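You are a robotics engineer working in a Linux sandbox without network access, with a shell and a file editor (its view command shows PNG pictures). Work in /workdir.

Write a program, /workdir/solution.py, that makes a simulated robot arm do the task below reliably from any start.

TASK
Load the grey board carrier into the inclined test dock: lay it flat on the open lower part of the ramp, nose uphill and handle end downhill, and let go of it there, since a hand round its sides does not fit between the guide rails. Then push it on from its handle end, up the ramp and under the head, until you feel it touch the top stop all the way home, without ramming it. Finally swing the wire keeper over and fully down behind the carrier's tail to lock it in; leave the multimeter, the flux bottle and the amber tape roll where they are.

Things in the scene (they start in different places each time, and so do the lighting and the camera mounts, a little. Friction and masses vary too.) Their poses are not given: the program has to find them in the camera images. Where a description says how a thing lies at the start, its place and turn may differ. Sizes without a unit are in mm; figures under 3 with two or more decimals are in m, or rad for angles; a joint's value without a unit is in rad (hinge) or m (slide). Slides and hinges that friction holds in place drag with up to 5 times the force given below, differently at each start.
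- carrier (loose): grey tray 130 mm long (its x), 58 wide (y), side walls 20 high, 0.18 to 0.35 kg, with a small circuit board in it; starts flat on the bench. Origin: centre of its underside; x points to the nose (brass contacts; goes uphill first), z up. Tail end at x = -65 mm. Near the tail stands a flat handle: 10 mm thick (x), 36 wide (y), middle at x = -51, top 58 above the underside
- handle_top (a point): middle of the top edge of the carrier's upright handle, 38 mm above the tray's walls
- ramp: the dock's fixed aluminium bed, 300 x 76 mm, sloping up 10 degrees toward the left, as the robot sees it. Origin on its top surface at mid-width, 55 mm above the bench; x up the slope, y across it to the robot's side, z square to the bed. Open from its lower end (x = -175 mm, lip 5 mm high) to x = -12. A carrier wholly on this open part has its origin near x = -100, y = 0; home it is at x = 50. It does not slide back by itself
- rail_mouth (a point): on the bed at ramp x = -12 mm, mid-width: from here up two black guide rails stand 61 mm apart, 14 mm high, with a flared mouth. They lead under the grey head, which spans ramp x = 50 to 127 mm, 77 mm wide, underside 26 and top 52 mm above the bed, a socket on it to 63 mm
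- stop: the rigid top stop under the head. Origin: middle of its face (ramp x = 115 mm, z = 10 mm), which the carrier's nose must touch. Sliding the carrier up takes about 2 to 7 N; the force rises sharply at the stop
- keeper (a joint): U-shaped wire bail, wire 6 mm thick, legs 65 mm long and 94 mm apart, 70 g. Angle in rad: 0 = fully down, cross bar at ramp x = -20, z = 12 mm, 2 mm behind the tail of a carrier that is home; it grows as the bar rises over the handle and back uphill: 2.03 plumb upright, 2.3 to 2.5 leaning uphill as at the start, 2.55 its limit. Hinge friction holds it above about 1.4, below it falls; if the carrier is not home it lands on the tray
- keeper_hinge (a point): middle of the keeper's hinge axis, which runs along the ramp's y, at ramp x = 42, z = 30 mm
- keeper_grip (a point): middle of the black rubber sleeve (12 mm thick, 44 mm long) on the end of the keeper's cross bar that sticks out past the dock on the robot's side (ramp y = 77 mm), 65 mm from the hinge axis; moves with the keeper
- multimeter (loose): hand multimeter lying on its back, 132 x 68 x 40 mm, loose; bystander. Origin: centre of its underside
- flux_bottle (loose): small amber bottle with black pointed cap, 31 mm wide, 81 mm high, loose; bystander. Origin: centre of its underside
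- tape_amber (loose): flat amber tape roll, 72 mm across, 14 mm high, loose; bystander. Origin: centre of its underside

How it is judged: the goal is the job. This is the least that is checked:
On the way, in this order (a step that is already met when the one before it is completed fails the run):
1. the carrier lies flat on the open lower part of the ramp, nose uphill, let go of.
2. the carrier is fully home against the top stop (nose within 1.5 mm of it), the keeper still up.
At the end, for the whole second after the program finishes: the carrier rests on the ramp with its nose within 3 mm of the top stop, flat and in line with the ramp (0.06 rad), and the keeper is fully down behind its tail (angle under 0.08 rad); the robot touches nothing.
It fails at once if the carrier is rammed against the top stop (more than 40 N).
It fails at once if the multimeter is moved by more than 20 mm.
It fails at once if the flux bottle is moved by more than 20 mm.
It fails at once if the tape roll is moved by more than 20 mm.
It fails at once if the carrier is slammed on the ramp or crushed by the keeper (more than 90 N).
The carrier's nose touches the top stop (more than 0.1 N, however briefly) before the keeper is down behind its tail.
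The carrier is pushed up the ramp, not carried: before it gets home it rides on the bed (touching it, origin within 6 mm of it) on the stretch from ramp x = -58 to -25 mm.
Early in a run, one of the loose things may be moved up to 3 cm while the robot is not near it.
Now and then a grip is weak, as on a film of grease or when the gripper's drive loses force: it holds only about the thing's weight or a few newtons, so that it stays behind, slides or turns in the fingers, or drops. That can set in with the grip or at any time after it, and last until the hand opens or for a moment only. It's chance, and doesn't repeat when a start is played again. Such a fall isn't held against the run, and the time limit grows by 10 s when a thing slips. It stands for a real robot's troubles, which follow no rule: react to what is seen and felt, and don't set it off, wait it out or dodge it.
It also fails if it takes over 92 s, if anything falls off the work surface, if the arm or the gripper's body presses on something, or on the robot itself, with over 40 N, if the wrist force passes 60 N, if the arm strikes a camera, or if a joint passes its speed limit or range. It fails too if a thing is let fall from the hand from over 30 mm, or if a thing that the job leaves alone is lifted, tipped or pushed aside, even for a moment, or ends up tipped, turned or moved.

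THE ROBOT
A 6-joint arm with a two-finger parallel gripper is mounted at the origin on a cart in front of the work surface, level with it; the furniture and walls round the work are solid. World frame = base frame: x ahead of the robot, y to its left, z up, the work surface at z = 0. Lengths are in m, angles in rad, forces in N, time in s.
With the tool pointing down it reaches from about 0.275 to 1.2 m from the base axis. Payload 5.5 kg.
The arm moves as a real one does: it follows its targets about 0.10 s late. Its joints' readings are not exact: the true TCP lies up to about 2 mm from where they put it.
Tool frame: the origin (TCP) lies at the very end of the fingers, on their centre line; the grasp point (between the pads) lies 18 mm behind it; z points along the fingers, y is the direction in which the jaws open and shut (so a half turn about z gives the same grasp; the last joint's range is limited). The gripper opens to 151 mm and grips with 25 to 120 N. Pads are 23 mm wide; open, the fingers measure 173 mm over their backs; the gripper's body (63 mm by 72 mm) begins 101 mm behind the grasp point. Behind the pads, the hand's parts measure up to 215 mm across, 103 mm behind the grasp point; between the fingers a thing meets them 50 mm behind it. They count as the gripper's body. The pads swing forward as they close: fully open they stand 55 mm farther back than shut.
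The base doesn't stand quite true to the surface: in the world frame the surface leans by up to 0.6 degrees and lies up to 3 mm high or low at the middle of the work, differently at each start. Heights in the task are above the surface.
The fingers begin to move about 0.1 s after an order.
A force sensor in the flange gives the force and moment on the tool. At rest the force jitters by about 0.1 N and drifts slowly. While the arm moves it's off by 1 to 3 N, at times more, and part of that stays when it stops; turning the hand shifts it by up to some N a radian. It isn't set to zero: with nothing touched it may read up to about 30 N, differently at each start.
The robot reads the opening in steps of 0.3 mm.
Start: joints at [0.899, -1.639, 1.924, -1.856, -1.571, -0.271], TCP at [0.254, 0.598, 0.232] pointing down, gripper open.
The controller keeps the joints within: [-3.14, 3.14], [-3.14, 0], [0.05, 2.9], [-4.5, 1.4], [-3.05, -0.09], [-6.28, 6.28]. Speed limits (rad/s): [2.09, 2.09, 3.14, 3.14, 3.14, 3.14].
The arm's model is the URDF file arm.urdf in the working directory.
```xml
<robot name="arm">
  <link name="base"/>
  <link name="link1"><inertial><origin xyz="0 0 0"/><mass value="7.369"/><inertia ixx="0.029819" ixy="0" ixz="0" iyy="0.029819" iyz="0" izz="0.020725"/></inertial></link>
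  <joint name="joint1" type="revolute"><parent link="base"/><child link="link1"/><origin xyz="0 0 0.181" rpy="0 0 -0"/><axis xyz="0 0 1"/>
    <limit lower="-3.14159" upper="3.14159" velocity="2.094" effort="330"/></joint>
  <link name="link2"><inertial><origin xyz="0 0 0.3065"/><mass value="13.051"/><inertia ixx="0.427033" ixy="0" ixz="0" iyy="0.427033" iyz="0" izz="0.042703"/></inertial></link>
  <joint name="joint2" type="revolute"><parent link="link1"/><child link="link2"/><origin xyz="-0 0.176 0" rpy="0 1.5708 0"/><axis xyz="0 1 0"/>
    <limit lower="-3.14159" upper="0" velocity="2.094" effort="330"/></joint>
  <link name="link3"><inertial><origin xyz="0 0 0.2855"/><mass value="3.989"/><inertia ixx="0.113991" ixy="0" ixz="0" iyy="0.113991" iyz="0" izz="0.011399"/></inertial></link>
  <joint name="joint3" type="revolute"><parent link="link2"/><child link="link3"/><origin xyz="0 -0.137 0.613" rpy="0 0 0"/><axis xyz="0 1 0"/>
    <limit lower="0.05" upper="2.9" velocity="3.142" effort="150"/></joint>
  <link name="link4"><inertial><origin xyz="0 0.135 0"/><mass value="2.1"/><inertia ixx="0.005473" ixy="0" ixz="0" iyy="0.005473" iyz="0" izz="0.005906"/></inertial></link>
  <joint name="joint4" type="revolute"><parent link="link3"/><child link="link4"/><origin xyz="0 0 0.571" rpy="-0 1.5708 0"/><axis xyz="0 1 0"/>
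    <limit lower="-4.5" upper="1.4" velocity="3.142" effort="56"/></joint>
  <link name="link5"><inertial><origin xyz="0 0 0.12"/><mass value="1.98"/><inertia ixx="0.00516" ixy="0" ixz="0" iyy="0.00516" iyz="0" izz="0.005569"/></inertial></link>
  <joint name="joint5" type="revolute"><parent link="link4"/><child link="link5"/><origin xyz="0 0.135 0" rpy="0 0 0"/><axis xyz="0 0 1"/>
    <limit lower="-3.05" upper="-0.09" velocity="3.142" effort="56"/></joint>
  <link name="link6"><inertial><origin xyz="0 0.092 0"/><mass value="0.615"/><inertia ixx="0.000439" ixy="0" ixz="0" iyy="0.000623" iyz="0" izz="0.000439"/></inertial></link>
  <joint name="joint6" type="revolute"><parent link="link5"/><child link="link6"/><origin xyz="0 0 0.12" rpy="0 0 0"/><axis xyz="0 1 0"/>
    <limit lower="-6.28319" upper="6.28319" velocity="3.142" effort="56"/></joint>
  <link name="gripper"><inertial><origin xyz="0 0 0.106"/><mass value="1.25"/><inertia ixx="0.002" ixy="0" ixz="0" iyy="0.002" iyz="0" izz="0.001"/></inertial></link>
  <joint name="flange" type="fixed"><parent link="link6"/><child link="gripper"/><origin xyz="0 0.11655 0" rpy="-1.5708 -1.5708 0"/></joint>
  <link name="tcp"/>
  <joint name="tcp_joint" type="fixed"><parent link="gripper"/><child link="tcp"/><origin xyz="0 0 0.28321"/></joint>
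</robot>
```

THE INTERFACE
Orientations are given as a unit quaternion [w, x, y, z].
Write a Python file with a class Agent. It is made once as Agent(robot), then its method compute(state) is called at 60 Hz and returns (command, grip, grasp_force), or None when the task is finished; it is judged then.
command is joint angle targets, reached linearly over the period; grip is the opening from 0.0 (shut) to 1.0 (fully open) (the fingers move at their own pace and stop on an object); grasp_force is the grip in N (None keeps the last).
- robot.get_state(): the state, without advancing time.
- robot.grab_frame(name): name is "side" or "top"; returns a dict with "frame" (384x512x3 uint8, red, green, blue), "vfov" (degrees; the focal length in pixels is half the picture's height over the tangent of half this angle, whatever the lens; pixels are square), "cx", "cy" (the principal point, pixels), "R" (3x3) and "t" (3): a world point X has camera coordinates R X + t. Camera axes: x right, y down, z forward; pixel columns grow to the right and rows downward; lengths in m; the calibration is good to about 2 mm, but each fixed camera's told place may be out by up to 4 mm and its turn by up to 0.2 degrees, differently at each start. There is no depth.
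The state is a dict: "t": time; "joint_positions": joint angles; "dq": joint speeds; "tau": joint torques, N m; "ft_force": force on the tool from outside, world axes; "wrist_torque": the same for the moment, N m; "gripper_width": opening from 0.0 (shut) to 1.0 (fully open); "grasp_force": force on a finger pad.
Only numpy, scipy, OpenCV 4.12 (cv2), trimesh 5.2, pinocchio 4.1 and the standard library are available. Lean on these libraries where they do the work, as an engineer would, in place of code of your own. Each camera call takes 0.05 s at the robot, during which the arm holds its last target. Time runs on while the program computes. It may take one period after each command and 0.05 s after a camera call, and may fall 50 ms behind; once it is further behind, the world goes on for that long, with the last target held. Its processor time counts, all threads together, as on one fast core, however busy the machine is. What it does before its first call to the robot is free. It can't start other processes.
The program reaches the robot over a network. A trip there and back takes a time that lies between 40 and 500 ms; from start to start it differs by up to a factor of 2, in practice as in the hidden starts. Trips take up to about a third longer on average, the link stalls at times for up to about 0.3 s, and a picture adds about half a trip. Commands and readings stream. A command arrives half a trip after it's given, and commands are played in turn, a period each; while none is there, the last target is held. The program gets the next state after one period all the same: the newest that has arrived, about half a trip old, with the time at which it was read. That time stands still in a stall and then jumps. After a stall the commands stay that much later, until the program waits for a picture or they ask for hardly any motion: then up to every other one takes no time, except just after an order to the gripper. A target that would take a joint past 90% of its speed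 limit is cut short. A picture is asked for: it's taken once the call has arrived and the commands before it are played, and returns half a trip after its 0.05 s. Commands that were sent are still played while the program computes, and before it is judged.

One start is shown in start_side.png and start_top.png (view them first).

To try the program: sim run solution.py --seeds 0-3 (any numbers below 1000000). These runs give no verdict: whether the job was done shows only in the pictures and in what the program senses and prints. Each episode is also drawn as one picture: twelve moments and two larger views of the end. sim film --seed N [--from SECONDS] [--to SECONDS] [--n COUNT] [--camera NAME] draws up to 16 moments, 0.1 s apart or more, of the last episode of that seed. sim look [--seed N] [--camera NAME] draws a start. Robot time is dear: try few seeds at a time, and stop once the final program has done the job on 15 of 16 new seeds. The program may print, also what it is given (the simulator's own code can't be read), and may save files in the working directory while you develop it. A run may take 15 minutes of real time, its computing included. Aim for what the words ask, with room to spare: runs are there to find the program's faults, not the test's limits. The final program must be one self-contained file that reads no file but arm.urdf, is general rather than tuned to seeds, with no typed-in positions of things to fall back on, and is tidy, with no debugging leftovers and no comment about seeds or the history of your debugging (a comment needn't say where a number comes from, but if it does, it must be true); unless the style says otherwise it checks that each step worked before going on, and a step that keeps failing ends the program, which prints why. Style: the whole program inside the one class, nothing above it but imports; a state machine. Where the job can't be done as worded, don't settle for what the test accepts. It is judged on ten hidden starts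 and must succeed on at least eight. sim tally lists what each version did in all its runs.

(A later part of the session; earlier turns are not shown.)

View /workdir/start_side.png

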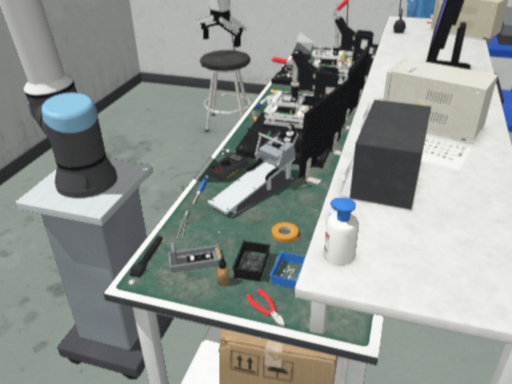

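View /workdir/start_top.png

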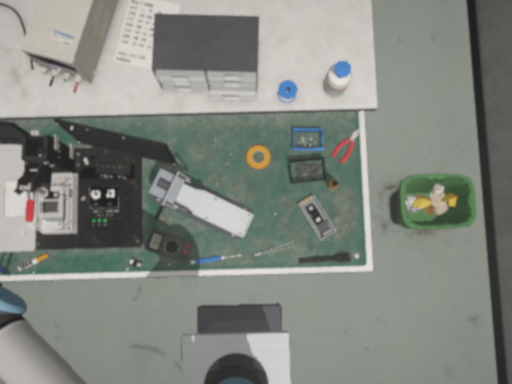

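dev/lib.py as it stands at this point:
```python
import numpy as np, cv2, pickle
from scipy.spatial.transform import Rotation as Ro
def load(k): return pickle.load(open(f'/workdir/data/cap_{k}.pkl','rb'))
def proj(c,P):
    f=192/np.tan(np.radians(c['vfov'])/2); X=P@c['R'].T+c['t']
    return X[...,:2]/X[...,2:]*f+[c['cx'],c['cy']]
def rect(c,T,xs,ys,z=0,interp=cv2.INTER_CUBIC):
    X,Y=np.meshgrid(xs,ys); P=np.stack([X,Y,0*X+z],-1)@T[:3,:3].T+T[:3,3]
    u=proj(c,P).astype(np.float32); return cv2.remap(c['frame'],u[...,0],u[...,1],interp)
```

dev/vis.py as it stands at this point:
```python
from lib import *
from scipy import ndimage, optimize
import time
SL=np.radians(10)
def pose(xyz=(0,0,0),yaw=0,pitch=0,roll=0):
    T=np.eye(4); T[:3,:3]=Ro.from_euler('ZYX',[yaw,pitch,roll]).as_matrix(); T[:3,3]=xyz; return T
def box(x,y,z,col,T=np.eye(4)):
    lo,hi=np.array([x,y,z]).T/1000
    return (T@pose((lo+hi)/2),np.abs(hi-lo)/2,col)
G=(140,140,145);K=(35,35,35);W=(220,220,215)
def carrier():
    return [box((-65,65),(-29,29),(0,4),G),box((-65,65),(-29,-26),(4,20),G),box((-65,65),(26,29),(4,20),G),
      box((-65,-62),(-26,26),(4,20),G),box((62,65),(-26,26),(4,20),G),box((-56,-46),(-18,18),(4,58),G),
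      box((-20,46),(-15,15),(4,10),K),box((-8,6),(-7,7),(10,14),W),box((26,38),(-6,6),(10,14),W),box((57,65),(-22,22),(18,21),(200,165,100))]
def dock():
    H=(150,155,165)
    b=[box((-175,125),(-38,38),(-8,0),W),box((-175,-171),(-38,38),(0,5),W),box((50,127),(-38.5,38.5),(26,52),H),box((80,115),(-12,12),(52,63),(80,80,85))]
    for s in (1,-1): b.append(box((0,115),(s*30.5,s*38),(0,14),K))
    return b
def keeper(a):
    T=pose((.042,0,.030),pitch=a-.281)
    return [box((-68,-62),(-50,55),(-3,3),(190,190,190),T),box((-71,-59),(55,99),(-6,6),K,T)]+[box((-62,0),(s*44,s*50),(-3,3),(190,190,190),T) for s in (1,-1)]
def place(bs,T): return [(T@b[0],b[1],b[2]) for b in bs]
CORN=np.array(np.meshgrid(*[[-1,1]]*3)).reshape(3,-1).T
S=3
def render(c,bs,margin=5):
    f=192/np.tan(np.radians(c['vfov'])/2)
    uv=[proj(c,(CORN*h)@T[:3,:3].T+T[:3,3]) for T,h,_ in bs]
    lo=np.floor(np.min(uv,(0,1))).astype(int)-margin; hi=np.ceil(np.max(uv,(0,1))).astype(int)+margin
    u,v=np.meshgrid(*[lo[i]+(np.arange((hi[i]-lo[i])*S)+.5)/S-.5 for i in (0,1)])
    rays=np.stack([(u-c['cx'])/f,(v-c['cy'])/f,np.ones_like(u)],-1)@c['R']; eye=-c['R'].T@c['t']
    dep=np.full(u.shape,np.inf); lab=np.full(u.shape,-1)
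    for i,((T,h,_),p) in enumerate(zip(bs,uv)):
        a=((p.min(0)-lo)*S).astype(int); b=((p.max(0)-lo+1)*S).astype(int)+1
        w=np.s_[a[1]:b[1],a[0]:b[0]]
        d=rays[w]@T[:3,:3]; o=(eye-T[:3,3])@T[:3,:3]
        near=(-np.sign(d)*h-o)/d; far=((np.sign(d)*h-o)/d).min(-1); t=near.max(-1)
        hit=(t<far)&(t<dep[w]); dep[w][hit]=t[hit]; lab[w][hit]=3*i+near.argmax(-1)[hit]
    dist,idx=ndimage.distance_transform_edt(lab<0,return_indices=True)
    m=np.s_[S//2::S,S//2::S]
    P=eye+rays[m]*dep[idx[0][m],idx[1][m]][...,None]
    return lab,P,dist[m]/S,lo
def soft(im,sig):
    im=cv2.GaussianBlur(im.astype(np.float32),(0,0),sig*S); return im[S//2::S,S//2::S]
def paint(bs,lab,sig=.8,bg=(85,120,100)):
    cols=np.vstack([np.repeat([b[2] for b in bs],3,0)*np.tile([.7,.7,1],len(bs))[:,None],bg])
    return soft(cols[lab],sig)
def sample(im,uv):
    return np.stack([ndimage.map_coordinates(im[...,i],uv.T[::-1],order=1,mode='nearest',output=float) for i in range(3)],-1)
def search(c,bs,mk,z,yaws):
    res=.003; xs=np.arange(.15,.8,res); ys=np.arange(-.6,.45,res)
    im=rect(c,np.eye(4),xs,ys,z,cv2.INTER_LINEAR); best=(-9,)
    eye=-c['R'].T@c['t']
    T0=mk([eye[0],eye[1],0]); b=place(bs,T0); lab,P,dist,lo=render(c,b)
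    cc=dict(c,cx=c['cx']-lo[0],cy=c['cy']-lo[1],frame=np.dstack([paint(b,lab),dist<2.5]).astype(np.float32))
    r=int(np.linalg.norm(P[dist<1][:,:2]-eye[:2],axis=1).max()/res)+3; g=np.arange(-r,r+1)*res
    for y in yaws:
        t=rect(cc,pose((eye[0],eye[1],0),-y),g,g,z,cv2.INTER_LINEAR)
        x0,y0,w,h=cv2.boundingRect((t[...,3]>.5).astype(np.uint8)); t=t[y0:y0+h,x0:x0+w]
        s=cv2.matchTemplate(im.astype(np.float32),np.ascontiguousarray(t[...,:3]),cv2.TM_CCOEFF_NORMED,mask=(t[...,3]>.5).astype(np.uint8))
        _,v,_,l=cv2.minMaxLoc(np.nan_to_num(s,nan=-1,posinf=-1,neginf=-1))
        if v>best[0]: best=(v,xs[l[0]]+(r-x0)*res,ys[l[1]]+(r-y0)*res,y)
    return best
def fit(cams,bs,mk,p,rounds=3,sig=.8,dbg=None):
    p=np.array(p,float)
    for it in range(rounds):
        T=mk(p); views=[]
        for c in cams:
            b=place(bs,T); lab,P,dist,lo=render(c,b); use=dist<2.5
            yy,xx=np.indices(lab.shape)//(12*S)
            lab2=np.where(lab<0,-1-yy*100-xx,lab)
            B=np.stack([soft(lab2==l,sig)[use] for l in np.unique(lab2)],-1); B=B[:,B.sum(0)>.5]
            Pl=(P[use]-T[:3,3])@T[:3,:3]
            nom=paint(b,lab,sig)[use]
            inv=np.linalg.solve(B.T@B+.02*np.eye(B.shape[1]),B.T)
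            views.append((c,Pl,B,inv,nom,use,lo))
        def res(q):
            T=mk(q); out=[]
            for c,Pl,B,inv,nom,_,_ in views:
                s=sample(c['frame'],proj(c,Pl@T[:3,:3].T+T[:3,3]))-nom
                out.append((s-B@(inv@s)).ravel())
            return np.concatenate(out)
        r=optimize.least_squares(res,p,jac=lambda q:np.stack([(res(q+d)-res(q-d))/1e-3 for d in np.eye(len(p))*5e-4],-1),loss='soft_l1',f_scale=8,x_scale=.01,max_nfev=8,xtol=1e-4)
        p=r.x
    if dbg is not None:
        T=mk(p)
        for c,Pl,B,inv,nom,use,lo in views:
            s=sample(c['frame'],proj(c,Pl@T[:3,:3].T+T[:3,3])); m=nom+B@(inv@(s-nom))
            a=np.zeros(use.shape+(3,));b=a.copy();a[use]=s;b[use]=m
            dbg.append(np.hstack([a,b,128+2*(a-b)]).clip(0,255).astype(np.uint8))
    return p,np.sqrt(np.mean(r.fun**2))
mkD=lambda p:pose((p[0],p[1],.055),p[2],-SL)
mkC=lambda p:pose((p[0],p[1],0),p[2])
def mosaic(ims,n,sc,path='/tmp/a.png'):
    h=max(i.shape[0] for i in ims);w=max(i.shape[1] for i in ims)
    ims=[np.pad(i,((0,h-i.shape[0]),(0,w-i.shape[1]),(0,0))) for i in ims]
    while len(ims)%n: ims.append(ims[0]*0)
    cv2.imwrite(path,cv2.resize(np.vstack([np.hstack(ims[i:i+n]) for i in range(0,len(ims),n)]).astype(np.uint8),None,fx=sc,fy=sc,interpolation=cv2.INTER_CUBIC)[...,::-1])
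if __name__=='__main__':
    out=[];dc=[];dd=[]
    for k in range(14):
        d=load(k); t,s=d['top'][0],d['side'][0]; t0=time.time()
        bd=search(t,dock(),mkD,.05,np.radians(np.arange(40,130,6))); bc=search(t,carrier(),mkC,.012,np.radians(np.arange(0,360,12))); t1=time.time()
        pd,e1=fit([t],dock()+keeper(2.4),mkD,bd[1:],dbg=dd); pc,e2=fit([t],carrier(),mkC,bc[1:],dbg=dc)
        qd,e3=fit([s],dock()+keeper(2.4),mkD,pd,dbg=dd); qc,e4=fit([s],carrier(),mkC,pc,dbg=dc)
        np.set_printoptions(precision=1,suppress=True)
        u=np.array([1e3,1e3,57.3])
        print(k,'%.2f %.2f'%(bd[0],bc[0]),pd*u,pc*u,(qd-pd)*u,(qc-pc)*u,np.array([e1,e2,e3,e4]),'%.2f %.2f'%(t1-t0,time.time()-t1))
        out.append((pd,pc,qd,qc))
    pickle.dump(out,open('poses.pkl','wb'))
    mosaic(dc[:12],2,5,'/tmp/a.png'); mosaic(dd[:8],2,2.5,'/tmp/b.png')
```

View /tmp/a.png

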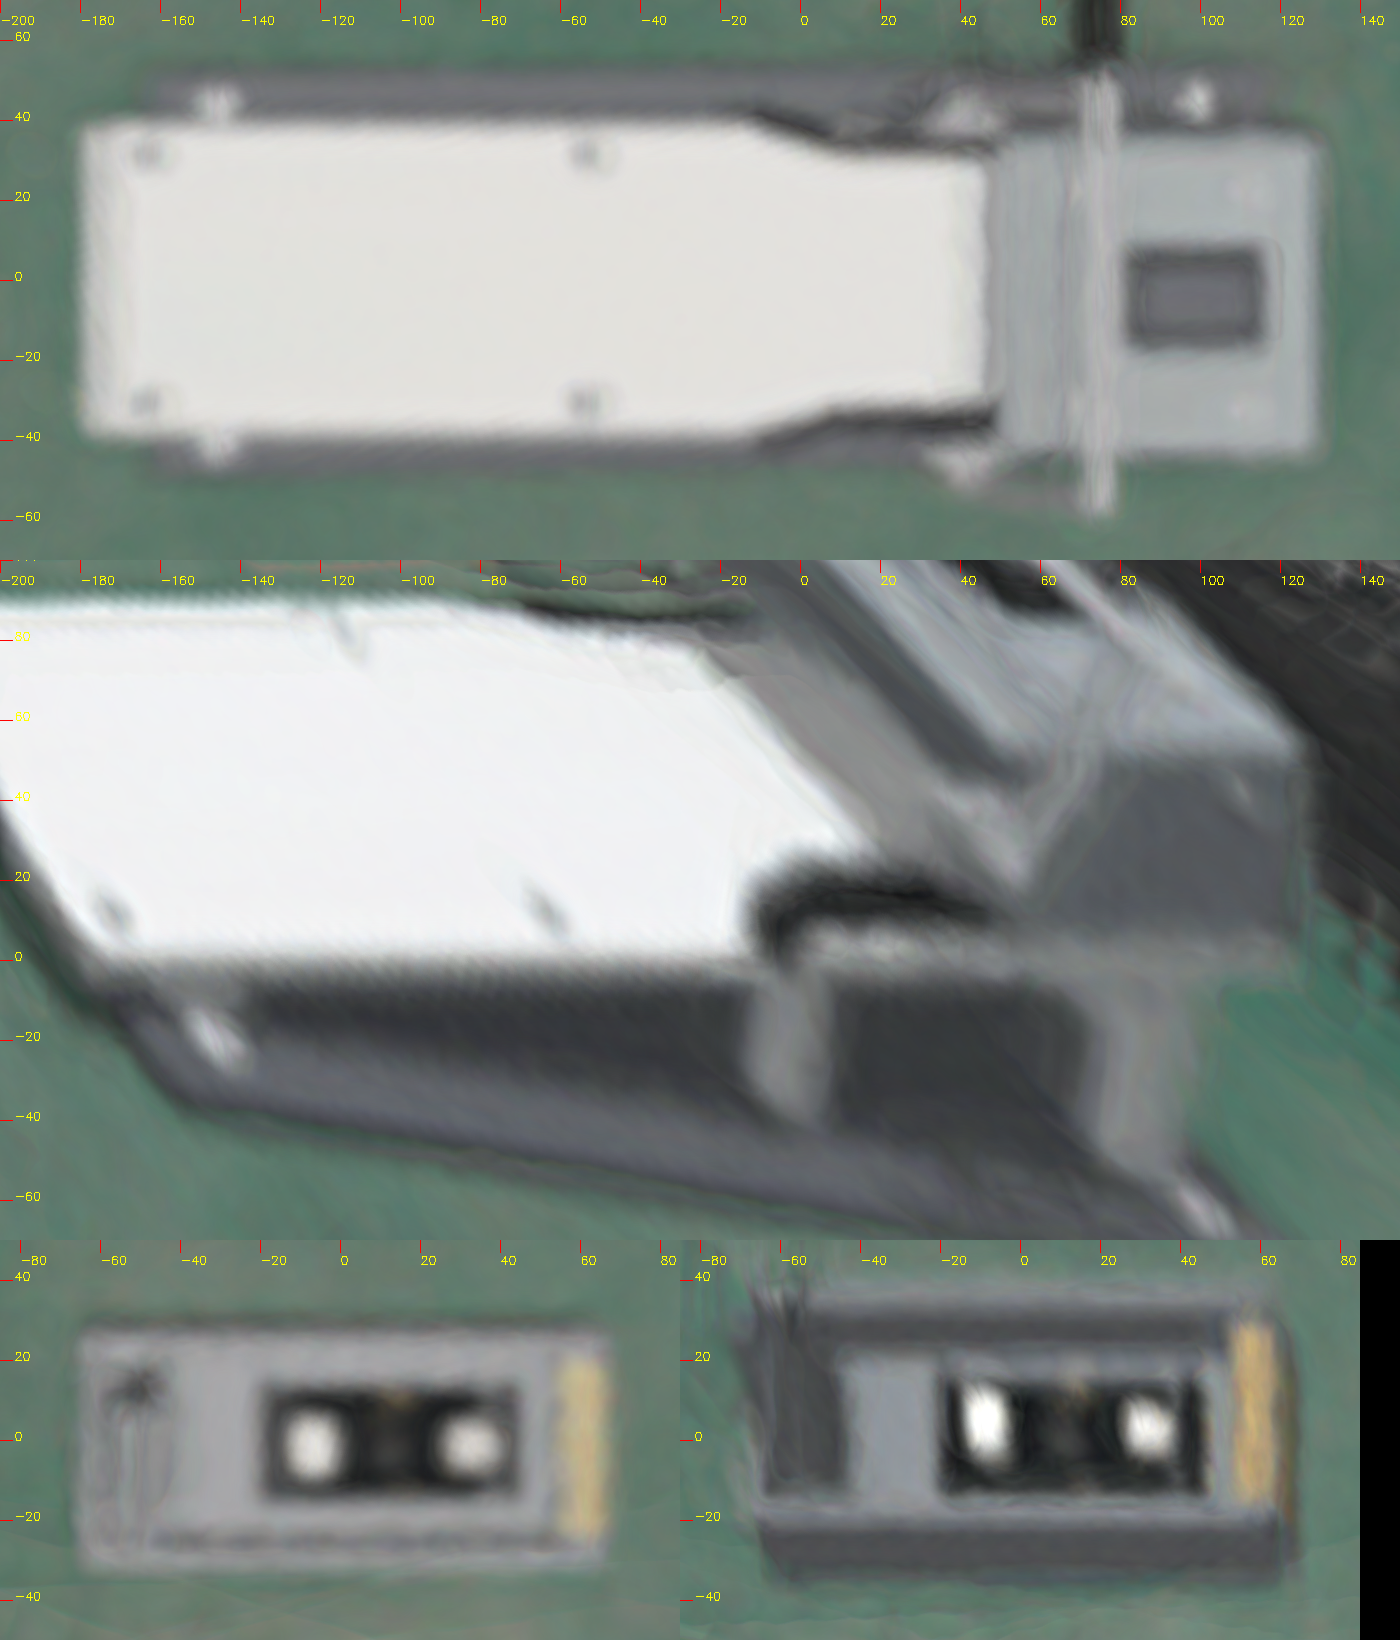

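```bash
cd /workdir/dev; cat > v3.py <<'E'
from vis import *
import sys
ps=pickle.load(open('poses.pkl','rb')); D=[load(k) for k in range(14)]
which=sys.argv[1]
PC=dict(fl=5,wt=3,b0=-20,b1=45,bw=14,bz=8,c1=-7,c2=32,cs=6,cw=7,cz=13,br=55,brw=22,brz=21,h0=38,h1=48,hw=10,sig=8)
def mc(p):
    g=lambda k:p[k]; w=29-p['wt']
    return [box((-65,65),(-29,29),(0,p['fl']),G),box((-65,65),(-29,-w),(0,20),G),box((-65,65),(w,29),(0,20),G),
      box((-65,-65+p['wt']),(-w,w),(0,20),G),box((65-p['wt'],65),(-w,w),(0,20),G),box((-56,-46),(-18,18),(4,58),G),box((-56.1,-45.9),(-p['hw'],p['hw']),(p['h0'],p['h1']),K),
      box((p['b0'],p['b1']),(-p['bw'],p['bw']),(0,p['bz']),K)]+[box((p[c]-p['cs'],p[c]+p['cs']),(-p['cw'],p['cw']),(p['bz'],p['cz']),W) for c in('c1','c2')]+[box((p['br'],65.1),(-p['brw'],p['brw']),(14,p['brz']),(200,165,100))]
PD=dict(th=8,l0=-180,l1=-175,s0=81,s1=115,sw=12,f1=8,fy=38,rw=5,p0=-168,p1=120,pw=50,pz=6,ww=30,hx0=34,hx1=50,hy=44,hz=36,sig=8)
def md(p):
    H=(150,155,165);DK=(85,85,90); flat=np.linalg.inv(pose((0,0,.055),0,-SL))
    b=[box((-175,-12),(-38,38),(-p['th'],0),W),box((-12,20),(-38,38),(-p['th'],0),W),box((20,125),(-38,38),(-p['th'],0),W),box((p['l0'],p['l1']),(-38,38),(-p['th'],5),W),box((50,127),(-38.5,38.5),(26,52),H),box((p['s0'],p['s1']),(-p['sw'],p['sw']),(52,63),DK),
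     box((p['p0'],p['p1']),(-p['pw'],p['pw']),(0,p['pz']),DK,flat),box((-100,90),(-p['ww'],p['ww']),(-38,-p['th']),(60,60,60))]
    for s in (1,-1):
        b.append(box((p['f1'],115),(s*30.5,s*(30.5+p['rw'])),(0,14),K))
        L=np.hypot(p['f1']+12,p['fy']-30.5)
        b.append(box((-L,0),(0,s*p['rw']),(0,14),K,pose((p['f1']/1e3,s*.0305,0),-s*np.arctan2(p['fy']-30.5,p['f1']+12))))
        b.append(box((p['hx0'],p['hx1']),(s*38,s*p['hy']),(0,p['hz']),(190,190,190)))
        b.append(box((50,127),(s*35.5,s*38.5),(0,26),H))
    return b
P,mm,mk,ii=(PC,mc,mkC,(1,3)) if which=='c' else (PD,md,mkD,(0,2))
N=range(14) if which=='c' else (1,3,4,5,6,8,9,11,12,13)
V=[[D[k][cam][0],ps[k][i],2.4] for k in N for cam,i in zip(('top','side'),ii)]
ex=lambda a:(keeper(a) if which=='d' else [])
def cost1(v,p,a=None):
    c,q=v[:2]; b=place(mm(p)+ex(v[2] if a is None else a),mk(q)); lab,_,dist,lo=render(c,b,8)
    pix=v[3]-lo; ok=(pix[:,1].clip(0,dist.shape[0]-1),pix[:,0].clip(0,dist.shape[1]-1))
    yy,xx=np.indices(lab.shape); lab2=np.where(lab<0,-10001-((yy+lo[1]*S)//(12*S))*100-(xx+lo[0]*S)//(12*S),lab)
    B=np.stack([soft(lab2==l,p['sig']/10)[ok] for l in np.unique(lab2)],-1)
    s=c['frame'][v[3][:,1],v[3][:,0]].astype(float)
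    r=s-B@np.linalg.solve(B.T@B+.002*np.eye(B.shape[1]),B.T@s)
    return np.mean(np.sqrt(1+(r/8)**2))
for it in range(3):
    for v in V:
        v[1],_=fit([v[0]],mm(P)+ex(v[2]),mk,v[1],2,P['sig']/10)
        lab,_,dist,lo=render(v[0],place(mm(P)+ex(v[2]),mk(v[1]))); v[3:]=[np.argwhere(dist<2.5)[:,::-1]+lo]
        if which=='d': v[2]=min(np.arange(2.28,2.53,.03),key=lambda a:cost1(v,P,a))
    cur=np.mean([cost1(v,P) for v in V])
    for k in P:
        for d in (1,-1):
            moved=False
            while 1:
                Q=dict(P);Q[k]+=d; c=np.mean([cost1(v,Q) for v in V])
                if c<cur-1e-4: cur=c;P[k]=Q[k];moved=True
                else: break
            if moved: break
    print(cur,P,flush=True)
print([round(v[2],2) for v in V])
E
export OMP_NUM_THREADS=1 OPENBLAS_NUM_THREADS=1; python v3.py c > c.log & python v3.py d > d.log; wait; cat c.log d.log
```

```text
1.333499244598865 {'fl': 3, 'wt': 5, 'b0': -20, 'b1': 44, 'bw': 14, 'bz': 10, 'c1': -8, 'c2': 33, 'cs': 6, 'cw': 7, 'cz': 14, 'br': 56, 'brw': 20, 'brz': 20, 'h0': 37, 'h1': 49, 'hw': 11, 'sig': 10}
1.3059332351576933 {'fl': 6, 'wt': 5, 'b0': -20, 'b1': 44, 'bw': 14, 'bz': 10, 'c1': -8, 'c2': 33, 'cs': 6, 'cw': 7, 'cz': 13, 'br': 53, 'brw': 20, 'brz': 20, 'h0': 37, 'h1': 49, 'hw': 11, 'sig': 10}
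1.3010089028412768 {'fl': 6, 'wt': 5, 'b0': -20, 'b1': 44, 'bw': 14, 'bz': 10, 'c1': -8, 'c2': 33, 'cs': 6, 'cw': 7, 'cz': 13, 'br': 53, 'brw': 20, 'brz': 19, 'h0': 37, 'h1': 49, 'hw': 11, 'sig': 10}
[2.4, 2.4, 2.4, 2.4, 2.4, 2.4, 2.4, 2.4, 2.4, 2.4, 2.4, 2.4, 2.4, 2.4, 2.4, 2.4, 2.4, 2.4, 2.4, 2.4, 2.4, 2.4, 2.4, 2.4, 2.4, 2.4, 2.4, 2.4]
1.442653385743823 {'th': 6, 'l0': -180, 'l1': -175, 's0': 82, 's1': 116, 'sw': 12, 'f1': 15, 'fy': 38, 'rw': 5, 'p0': -164, 'p1': 112, 'pw': 49, 'pz': 3, 'ww': 31, 'hx0': 34, 'hx1': 51, 'hy': 44, 'hz': 38, 'sig': 10}
1.432611690723354 {'th': 5, 'l0': -179, 'l1': -175, 's0': 82, 's1': 116, 'sw': 11, 'f1': 16, 'fy': 38, 'rw': 4, 'p0': -161, 'p1': 112, 'pw': 49, 'pz': 2, 'ww': 31, 'hx0': 34, 'hx1': 51, 'hy': 44, 'hz': 39, 'sig': 10}
1.4324653364282507 {'th': 5, 'l0': -178, 'l1': -175, 's0': 82, 's1': 116, 'sw': 11, 'f1': 16, 'fy': 38, 'rw': 4, 'p0': -159, 'p1': 112, 'pw': 49, 'pz': 2, 'ww': 31, 'hx0': 34, 'hx1': 51, 'hy': 44, 'hz': 39, 'sig': 10}
[np.float64(2.4), np.float64(2.52), np.float64(2.31), np.float64(2.34), np.float64(2.34), np.float64(2.37), np.float64(2.31), np.float64(2.37), np.float64(2.37), np.float64(2.46), np.float64(2.4), np.float64(2.52), np.float64(2.34), np.float64(2.34), np.float64(2.52), np.float64(2.52), np.float64(2.34), np.float64(2.37), np.float64(2.31), np.float64(2.28)]
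```

```bash
cd /workdir/dev; cat > part_head.py <<'E'
import cv2
import numpy as np
import pinocchio as pin
from scipy import ndimage, optimize
from scipy.spatial.transform import Rotation


class Agent:
    DT = 1 / 60
    SLOPE = np.radians(10)
    BED_HEIGHT = 0.055
    SUPERSAMPLE = 3
    BENCH_COLOUR = (90, 125, 105)
E
cat > part_vision.py <<'E'
    # ------------------------------------------------------------------ geometry

    @staticmethod
    def pose(x=0.0, y=0.0, z=0.0, roll=0.0, pitch=0.0, yaw=0.0):
        matrix = np.eye(4)
        matrix[:3, :3] = pin.rpy.rpyToMatrix(roll, pitch, yaw)
        matrix[:3, 3] = x, y, z
        return matrix

    @staticmethod
    def coordinates(pose):
        """x, y, z, roll, pitch and yaw of a pose."""
        return np.r_[pose[:3, 3], pin.rpy.matrixToRpy(pose[:3, :3])]

    @staticmethod
    def apply(pose, points):
        return points @ pose[:3, :3].T + pose[:3, 3]

    def box(self, xs, ys, zs, colour, frame=np.eye(4)):
        """A coloured box, given by its extents in mm, as (pose, half size, colour)."""
        low, high = np.array([xs, ys, zs]).T / 1000
        return frame @ self.pose(*(low + high) / 2), np.abs(high - low) / 2, colour

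    @staticmethod
    def placed(boxes, pose):
        return [(pose @ local, half, colour) for local, half, colour in boxes]

    def build_models(self):
        """Box models of the carrier, the dock, the keeper and the hand, as the cameras see them."""
        box = self.box
        grey, black, white, brass = (150, 150, 155), (40, 40, 40), (225, 225, 220), (200, 170, 110)
        steel, slate = (190, 190, 190), (95, 95, 100)
        self.carrier_model = [
            box((-60, 60), (-24, 24), (0, 6), grey),
            box((-65, 65), (-29, -24), (0, 20), grey),
            box((-65, 65), (24, 29), (0, 20), grey),
            box((-65, -60), (-24, 24), (0, 20), grey),
            box((60, 65), (-24, 24), (0, 18), grey),
            box((-56, -46), (-18, 18), (6, 58), grey),
            box((-56.1, -45.9), (-11, 11), (37, 49), black),
            box((-20, 44), (-14, 14), (6, 10), black),
            box((-14, -2), (-7, 7), (10, 13), white),
            box((27, 39), (-7, 7), (10, 13), white),
            box((53, 65.1), (-20, 20), (14, 19), brass)]
        level = np.linalg.inv(self.pose(z=self.BED_HEIGHT, pitch=-self.SLOPE))
        self.dock_model = [box(xs, (-38, 38), (-6, 0), white)
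                           for xs in ((-175, -60), (-60, -12), (-12, 20), (20, 125))]
        self.dock_model += [
            box((-179, -175), (-38, 38), (-6, 5), white),
            box((50, 127), (-38.5, 38.5), (26, 52), grey),
            box((82, 116), (-11, 11), (52, 63), slate),
            box((-100, 90), (-31, 31), (-38, -6), slate),
            box((-161, 112), (-49, 49), (0, 3), slate, level)]
        self.keeper_model = [box((-68, -62), (-50, 55), (-3, 3), steel),
                             box((-70.5, -59.5), (55, 99), (-5.5, 5.5), black)]
        for side in (-1, 1):
            flare = self.pose(0.015, side * 0.0305, yaw=-side * 0.27)
            self.dock_model += [
                box((15, 115), (side * 30.5, side * 35), (0, 14), black),
                box((-28, 0), (0, side * 4.5), (0, 14), black, flare),
                box((34, 51), (side * 38, side * 44), (0, 38), steel),
                box((50, 127), (side * 35.5, side * 38.5), (0, 26), grey)]
            self.keeper_model.append(box((-62, 0), (side * 44, side * 50), (-3, 3), steel))

    def keeper_frame(self, angle):
        """The keeper in the ramp's frame: origin on the hinge, the cross bar along -x."""
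        return self.pose(x=0.042, z=0.030, pitch=angle - np.arctan2(18, 62.4))

    # ------------------------------------------------------------------ vision

    def photograph(self, name):
        shot = self.robot.grab_frame(name)
        focal = shot["frame"].shape[0] / 2 / np.tan(np.radians(shot["vfov"]) / 2)
        extrinsic = np.eye(4)
        extrinsic[:3, :3], extrinsic[:3, 3] = shot["R"], shot["t"]
        return {"image": shot["frame"], "focal": focal, "centre": np.array([shot["cx"], shot["cy"]]),
                "extrinsic": extrinsic @ self.registration[name]}

    def project(self, view, points):
        local = self.apply(view["extrinsic"], points)
        return local[..., :2] / local[..., 2:] * view["focal"] + view["centre"]

    @staticmethod
    def rays(view, pixels):
        """The camera's position and the directions in which it sees the pixels."""
        camera = np.linalg.inv(view["extrinsic"])
        plane = (pixels - view["centre"]) / view["focal"]
        return camera[:3, 3], plane @ camera[:3, :2].T + camera[:3, 2]

    def render(self, view, boxes, scenery=()):
        """Ray-cast a patch round the boxes, with the scenery behind and in front of them.

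        Returns, for the pixels on and next to the boxes that no scenery hides: the world point
        each shows, the share each face has in it, and its nominal colour.
        """
        fine = self.SUPERSAMPLE
        everything = [*boxes, *scenery]
        signs = np.array(list(np.ndindex(2, 2, 2))) * 2 - 1
        corners = np.array([self.project(view, self.apply(pose, signs * half))
                            for pose, half, _ in everything])
        origin = np.floor(corners[:len(boxes)].min((0, 1))) - 6
        width, height = (corners[:len(boxes)].max((0, 1)) + 7 - origin).astype(int)
        rows, columns = np.indices((height * fine, width * fine))
        eye, rays = self.rays(view, origin + (np.dstack([columns, rows]) + 0.5) / fine - 0.5)

        # The unmodelled background is cut into tiles, each of which counts as a face.
        faces = 3 * len(everything)
        face = faces + rows // (12 * fine) * (width // 12 + 1) + columns // (12 * fine)
        depth = np.full(face.shape, np.inf)
        for index, (pose, half, _) in enumerate(everything):
            low = ((corners[index].min(0) - origin) * fine).astype(int).clip(0)
            high = ((corners[index].max(0) - origin + 2) * fine).astype(int).clip(0)
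            window = np.s_[low[1]:high[1], low[0]:high[0]]
            direction = np.moveaxis(rays[window] @ pose[:3, :3], -1, 0).copy()
            middle = ((pose[:3, 3] - eye) @ pose[:3, :3])[:, None, None] / direction
            reach = half[:, None, None] / np.abs(direction)
            enter = (middle - reach).max(0)
            hit = (enter < (middle + reach).min(0)) & (enter < depth[window])
            depth[window][hit] = enter[hit]
            face[window][hit] = 3 * index + (middle - reach)[:, hit].argmax(0)
            if index == len(boxes) - 1:
                own_depth = depth.copy()

        coarse = np.s_[fine // 2::fine, fine // 2::fine]
        gap, nearest = ndimage.distance_transform_edt(np.isinf(own_depth[coarse]), return_indices=True)
        distance = own_depth[coarse][tuple(nearest)]
        hidden = ndimage.binary_dilation(depth[coarse] < distance - 0.005, iterations=2,
                                         mask=None) if scenery else False
        used = (gap < 3) & ~np.asarray(hidden)
        count = face.max() + 1
        cell = (rows // fine * width + columns // fine) * count + face
        share = np.bincount(cell.ravel(), minlength=height * width * count).astype(np.float32)
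        share = share.reshape(height, width, count) / fine ** 2
        share = ndimage.gaussian_filter(share, (0.95, 0.95, 0), truncate=3)[used]
        colours = np.tile(np.float32(self.BENCH_COLOUR), (max(count, faces), 1))
        colours[:faces] = np.kron([colour for _, _, colour in everything], [[0.6], [0.6], [1.0]])
        points = eye + rays[coarse][used] * distance[used, None]
        return points, share[:, share.sum(0) > 0.3], share @ colours[:count]

    def sample(self, view, points):
        where = self.project(view, points).reshape(-1, 2).T[::-1]
        return np.stack([ndimage.map_coordinates(view["image"][..., channel], where, float, 1, "nearest")
                         for channel in range(3)], -1)

    def match(self, views, model, pose, scenery=()):
        """Correlation between the pictures and the model's nominal look; that of the worst view."""
        scores = []
        for view in views:
            points, _, nominal = self.render(view, self.placed(model, pose), scenery)
            if len(points) < 30:
                return 0.0
            seen = self.sample(view, points)
            scores.append(np.corrcoef((seen - seen.mean(0)).ravel(), (nominal - nominal.mean(0)).ravel())[0, 1])
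        return min(scores)

    def fit(self, views, model, pose, axes, scenery=(), rounds=3):
        """Refine the pose along the given axes of its own until the model explains the pictures.

        Each face's colour is solved for along with the pose, so the lighting does not matter.
        """
        basis = np.eye(6)[list(axes)] * [0.001, 0.001, 0.001, 0.02, 0.015, 0.015]
        for _ in range(rounds):
            patches = []
            for view in views:
                points, share, nominal = self.render(view, self.placed(model, pose), scenery)
                seen = self.sample(view, points) - nominal
                weight = np.ones(len(points))
                for _ in range(2):
                    weighted = share.T * weight
                    solve = np.linalg.solve(weighted @ share + 0.02 * np.eye(len(weighted)), weighted)
                    weight = 1 / np.sqrt(1 + ((seen - share @ (solve @ seen)) ** 2).mean(1) / 64)
                patches.append((view, self.apply(np.linalg.inv(pose), points), share, nominal, solve))

            def residual(step):
                moved = pose @ self.pose(*step @ basis)
                parts = []
                for view, points, share, nominal, solve in patches:
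                    seen = self.sample(view, self.apply(moved, points)) - nominal
                    parts.append((seen - share @ (solve @ seen)).ravel())
                return np.concatenate(parts)

            def jacobian(step):
                return np.stack([residual(step + nudge) - residual(step - nudge)
                                 for nudge in np.eye(len(step)) / 2], -1)

            step = optimize.least_squares(residual, np.zeros(len(basis)), jacobian, loss="soft_l1",
                                          f_scale=8, x_scale=4.0, max_nfev=6, ftol=1e-3).x
            pose = pose @ self.pose(*step @ basis)
            if np.abs(step).max() < 0.15:
                break
        return pose

    def search(self, view, model, rest, yaws, count):
        """The best rough poses of a model in the top view; `rest` is its pose before it is shifted and turned."""
        cell, half = 0.004, 130
        eye, _ = self.rays(view, view["centre"])
        nadir = self.pose(*eye[:2])
        points, _, nominal = self.render(view, self.placed(model, nadir @ rest))
        offsets = points[:, :2] - eye[:2]
        low, high = np.percentile(offsets, [0.5, 99.5], axis=0)
        grid = np.dstack(np.meshgrid(*[np.arange(a, b, cell) for a, b in zip(low, high)]))
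        template = interpolate.griddata(offsets, nominal, grid, "nearest").astype(np.uint8)
        level = np.median(points[:, 2])
        ticks = np.arange(-half, half) * cell
        plane = np.dstack([*np.meshgrid(ticks, ticks), np.full((2 * half, 2 * half), level)])
        found = []
        for yaw in yaws:
            turned = nadir @ self.pose(yaw=yaw)
            pixels = self.project(view, self.apply(turned, plane)).astype(np.float32)
            scores = cv2.matchTemplate(cv2.remap(view["image"], pixels, None, cv2.INTER_LINEAR),
                                       template, cv2.TM_CCOEFF_NORMED)
            _, score, _, corner = cv2.minMaxLoc(scores)
            found.append((score, turned @ self.pose(*ticks[list(corner)] - low) @ rest))
        return sorted(found, key=lambda item: -item[0])[:count]
E
sed -i 's/from scipy import ndimage, optimize/from scipy import interpolate, ndimage, optimize/' part_head.py
cat > t1.py <<'E'
from lib import load
import time
exec(open('part_head.py').read()+open('part_vision.py').read())
np.set_printoptions(precision=1,suppress=True,linewidth=200)
class R:
    def grab_frame(s,n): return s.d[n][0]
a=Agent(); a.robot=R(); a.build_models(); U=np.r_[[1e3]*3,[57.3]*3]
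for k in range(14):
    a.robot.d=load(k); a.registration={'top':np.eye(4),'side':np.eye(4)}
    t,s=a.photograph('top'),a.photograph('side'); t0=time.process_time()
    fd=a.search(t,a.dock_model,a.pose(z=.055,pitch=-a.SLOPE),np.radians(np.arange(36,145,6)),3)
    fc=a.search(t,a.carrier_model,np.eye(4),np.radians(np.arange(0,360,10)),8); t1=time.process_time()
    lev=a.pose(z=.055,pitch=-a.SLOPE); M=a.placed(a.dock_model,lev)
    D=fd[0][1]@np.linalg.inv(lev); kp=lambda D:a.placed(a.keeper_model,D@lev@a.keeper_frame(2.4))
    D=a.fit([t],M,D,(0,1,5),kp(D)); Ds=a.fit([s],M,D,(0,1),kp(D),4)
    a.registration['side']=Ds@np.linalg.inv(D); s=a.photograph('side')
    D2=a.fit([t,s],M,D,(0,1,2,4,5),kp(D),2); t2=time.process_time()
    C=a.fit([t],a.carrier_model,fc[0][1],(0,1,5)); C2=a.fit([t,s],a.carrier_model,C,range(6),rounds=4); t3=time.process_time()
    K=a.fit([t,s],a.keeper_model,D2@lev@a.keeper_frame(2.4),(4,),a.placed(M,D2))
    kk=np.linalg.inv(D2@lev@a.keeper_frame(2.4))@K
    print(k,'%.2f'%fd[0][0],['%.2f@%d'%(f[0],a.coordinates(f[1])[5]*57.3) for f in fc[:5]])
    print('   ',a.coordinates(D)*U,a.coordinates(D2)*U,a.coordinates(C)*U,a.coordinates(C2)*U,'k%.2f'%(2.4+a.coordinates(kk)[4]),['%.2f'%a.match([v],m,P) for m,P in((M,D2),(a.carrier_model,C2)) for v in(t,s)],'%.2f %.2f %.2f'%(t1-t0,t2-t1,t3-t2))
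E
export OMP_NUM_THREADS=1 OPENBLAS_NUM_THREADS=1; python t1.py
```

```text
0 0.89 ['0.78@0', '0.65@-10', '0.65@180', '0.54@10', '0.52@-170']
    [558.6  60.7  -0.   -0.   -0.   82.9] [558.7  60.7   0.4  -0.   -0.1  82.8] [ 488.4 -360.9    0.     0.     0.    -2.5] [ 488.4 -362.    -4.6    0.6    0.9   -2. ] k2.36 ['0.93', '0.91', '0.85', '0.90'] 3.66 1.33 0.48
1 0.90 ['0.68@-10', '0.61@-20', '0.58@0', '0.57@170', '0.52@160']
    [520.1  98.3  -0.    0.   -0.   81.5] [520.1  97.7  -0.   -0.    0.4  81.4] [ 469.2 -352.2    0.     0.     0.   -15.9] [ 468.9 -351.5    2.6   -0.7    0.2  -16. ] k2.44 ['0.96', '0.93', '0.73', '0.75'] 3.66 1.25 0.53
2 0.83 ['0.87@-20', '0.75@160', '0.75@-30', '0.68@150', '0.67@-10']
    [552.   23.9  -0.    0.   -0.   64.7] [551.8  24.    0.1  -0.   -0.1  64.9] [ 494.7 -277.2    0.     0.     0.   -20. ] [ 495.4 -276.    -1.4    0.1   -1.   -20.3] k2.39 ['0.88', '0.91', '0.89', '0.80'] 3.68 1.65 0.52
3 0.91 ['0.83@-20', '0.77@-10', '0.70@160', '0.66@170', '0.66@-30']
    [562.9  -2.8  -0.    0.   -0.   71.3] [562.8  -2.6  -0.1  -0.    0.1  71.4] [ 446.5 -307.3    0.     0.     0.   -17.7] [ 446.6 -307.6   -1.    -0.3   -0.4  -17.6] k2.32 ['0.94', '0.93', '0.90', '0.83'] 3.73 1.57 0.46
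4 0.94 ['0.84@30', '0.77@20', '0.73@-150', '0.68@-160', '0.65@40']
    [540.3  45.6  -0.   -0.   -0.   60.7] [540.2  45.5   0.2  -0.   -0.3  60.7] [ 472.6 -225.5    0.     0.    -0.    26.8] [ 474.4 -224.5   -3.1    0.3   -0.6   26.7] k2.38 ['0.96', '0.94', '0.87', '0.86'] 3.65 1.69 0.45
5 0.89 ['0.67@10', '0.67@-170', '0.65@0', '0.59@180', '0.59@160']
    [544.   48.4  -0.    0.   -0.   65.1] [543.9  47.9   0.2  -0.    0.   65. ] [ 486.5 -365.1    0.     0.    -0.     9.6] [ 486.6 -365.3   -1.6    0.9    0.8    9.2] k2.31 ['0.95', '0.94', '0.70', '0.61'] 3.69 1.50 0.52
6 0.90 ['0.89@10', '0.78@20', '0.72@-170', '0.71@0', '0.65@-160']
    [563.5  22.7  -0.    0.   -0.   65.2] [563.5  22.6  -0.2  -0.    0.3  65. ] [ 500.3 -285.     0.     0.    -0.    11.1] [ 500.2 -284.8   -0.4    0.3    0.8   10.7] k2.39 ['0.95', '0.94', '0.92', '0.91'] 3.65 1.43 0.47
7 0.94 ['0.86@20', '0.75@10', '0.73@-160', '0.71@30', '0.69@-170']
    [547.2  55.6  -0.    0.   -0.   67.9] [547.   55.3   0.   -0.   -0.1  68. ] [ 489.7 -285.7    0.     0.    -0.    17.5] [ 490.8 -285.4   -0.7    0.4   -0.1   18.2] k2.44 ['0.96', '0.93', '0.92', '0.85'] 3.75 1.48 0.46
8 0.91 ['0.87@-10', '0.77@0', '0.70@170', '0.68@-20', '0.64@180']
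    [546.2 -20.1  -0.    0.   -0.   76.8] [546.  -19.7  -0.5   0.    0.4  76.9] [ 510.5 -344.7    0.     0.     0.    -7.7] [ 510.9 -344.7    0.8    0.2   -0.1   -7.8] k2.47 ['0.96', '0.93', '0.92', '0.90'] 3.68 1.63 0.52
9 0.91 ['0.77@20', '0.72@-160', '0.68@10', '0.67@30', '0.60@-170']
    [549.2  70.9  -0.    0.   -0.   76.9] [549.9  71.3  -0.2   0.    0.1  76.6] [ 518.  -328.9    0.     0.    -0.    19.6] [ 519.9 -328.    -1.1    0.7    0.5   19.6] k2.36 ['0.95', '0.94', '0.86', '0.91'] 3.63 1.35 0.48
10 0.88 ['0.82@10', '0.79@-170', '0.72@0', '0.72@180', '0.65@20']
    [533.1 114.9  -0.   -0.   -0.   61.1] [533.4 115.    0.2   0.   -0.1  61.1] [ 475.  -322.7    0.     0.    -0.     8.5] [ 477.1 -320.8    2.1    0.7    0.5    7.5] k2.37 ['0.90', '0.85', '0.82', '0.79'] 3.61 1.77 0.45
11 0.94 ['0.76@10', '0.74@-160', '0.73@-170', '0.73@20', '0.59@0']
    [588.4   6.1  -0.    0.   -0.   62.4] [588.4   5.6   0.2  -0.    0.   62.4] [ 475.2 -347.     0.     0.    -0.    15.8] [ 475.5 -346.7   -1.8    1.3    0.3   15.5] k2.53 ['0.97', '0.93', '0.87', '0.81'] 3.65 1.78 0.51
12 0.90 ['0.82@30', '0.76@40', '0.74@-150', '0.69@20', '0.66@-140']
    [554.2  14.9  -0.    0.   -0.   70.5] [554.3  15.1  -0.2  -0.    0.2  70.5] [ 499.8 -263.1    0.     0.    -0.    30.6] [ 500.7 -262.9   -0.4   -0.2   -0.3   31. ] k2.36 ['0.96', '0.95', '0.92', '0.86'] 3.62 1.40 0.43
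13 0.96 ['0.74@-10', '0.61@-20', '0.60@0', '0.57@180', '0.55@-170']
    [568.4 -11.8  -0.    0.   -0.   68.1] [568.5 -12.1   0.   -0.    0.1  67.9] [ 484.9 -359.6    0.     0.     0.   -13.6] [ 484.9 -360.4   -2.     0.3    0.4  -13.6] k2.31 ['0.97', '0.93', '0.77', '0.74'] 3.62 1.71 0.54
```

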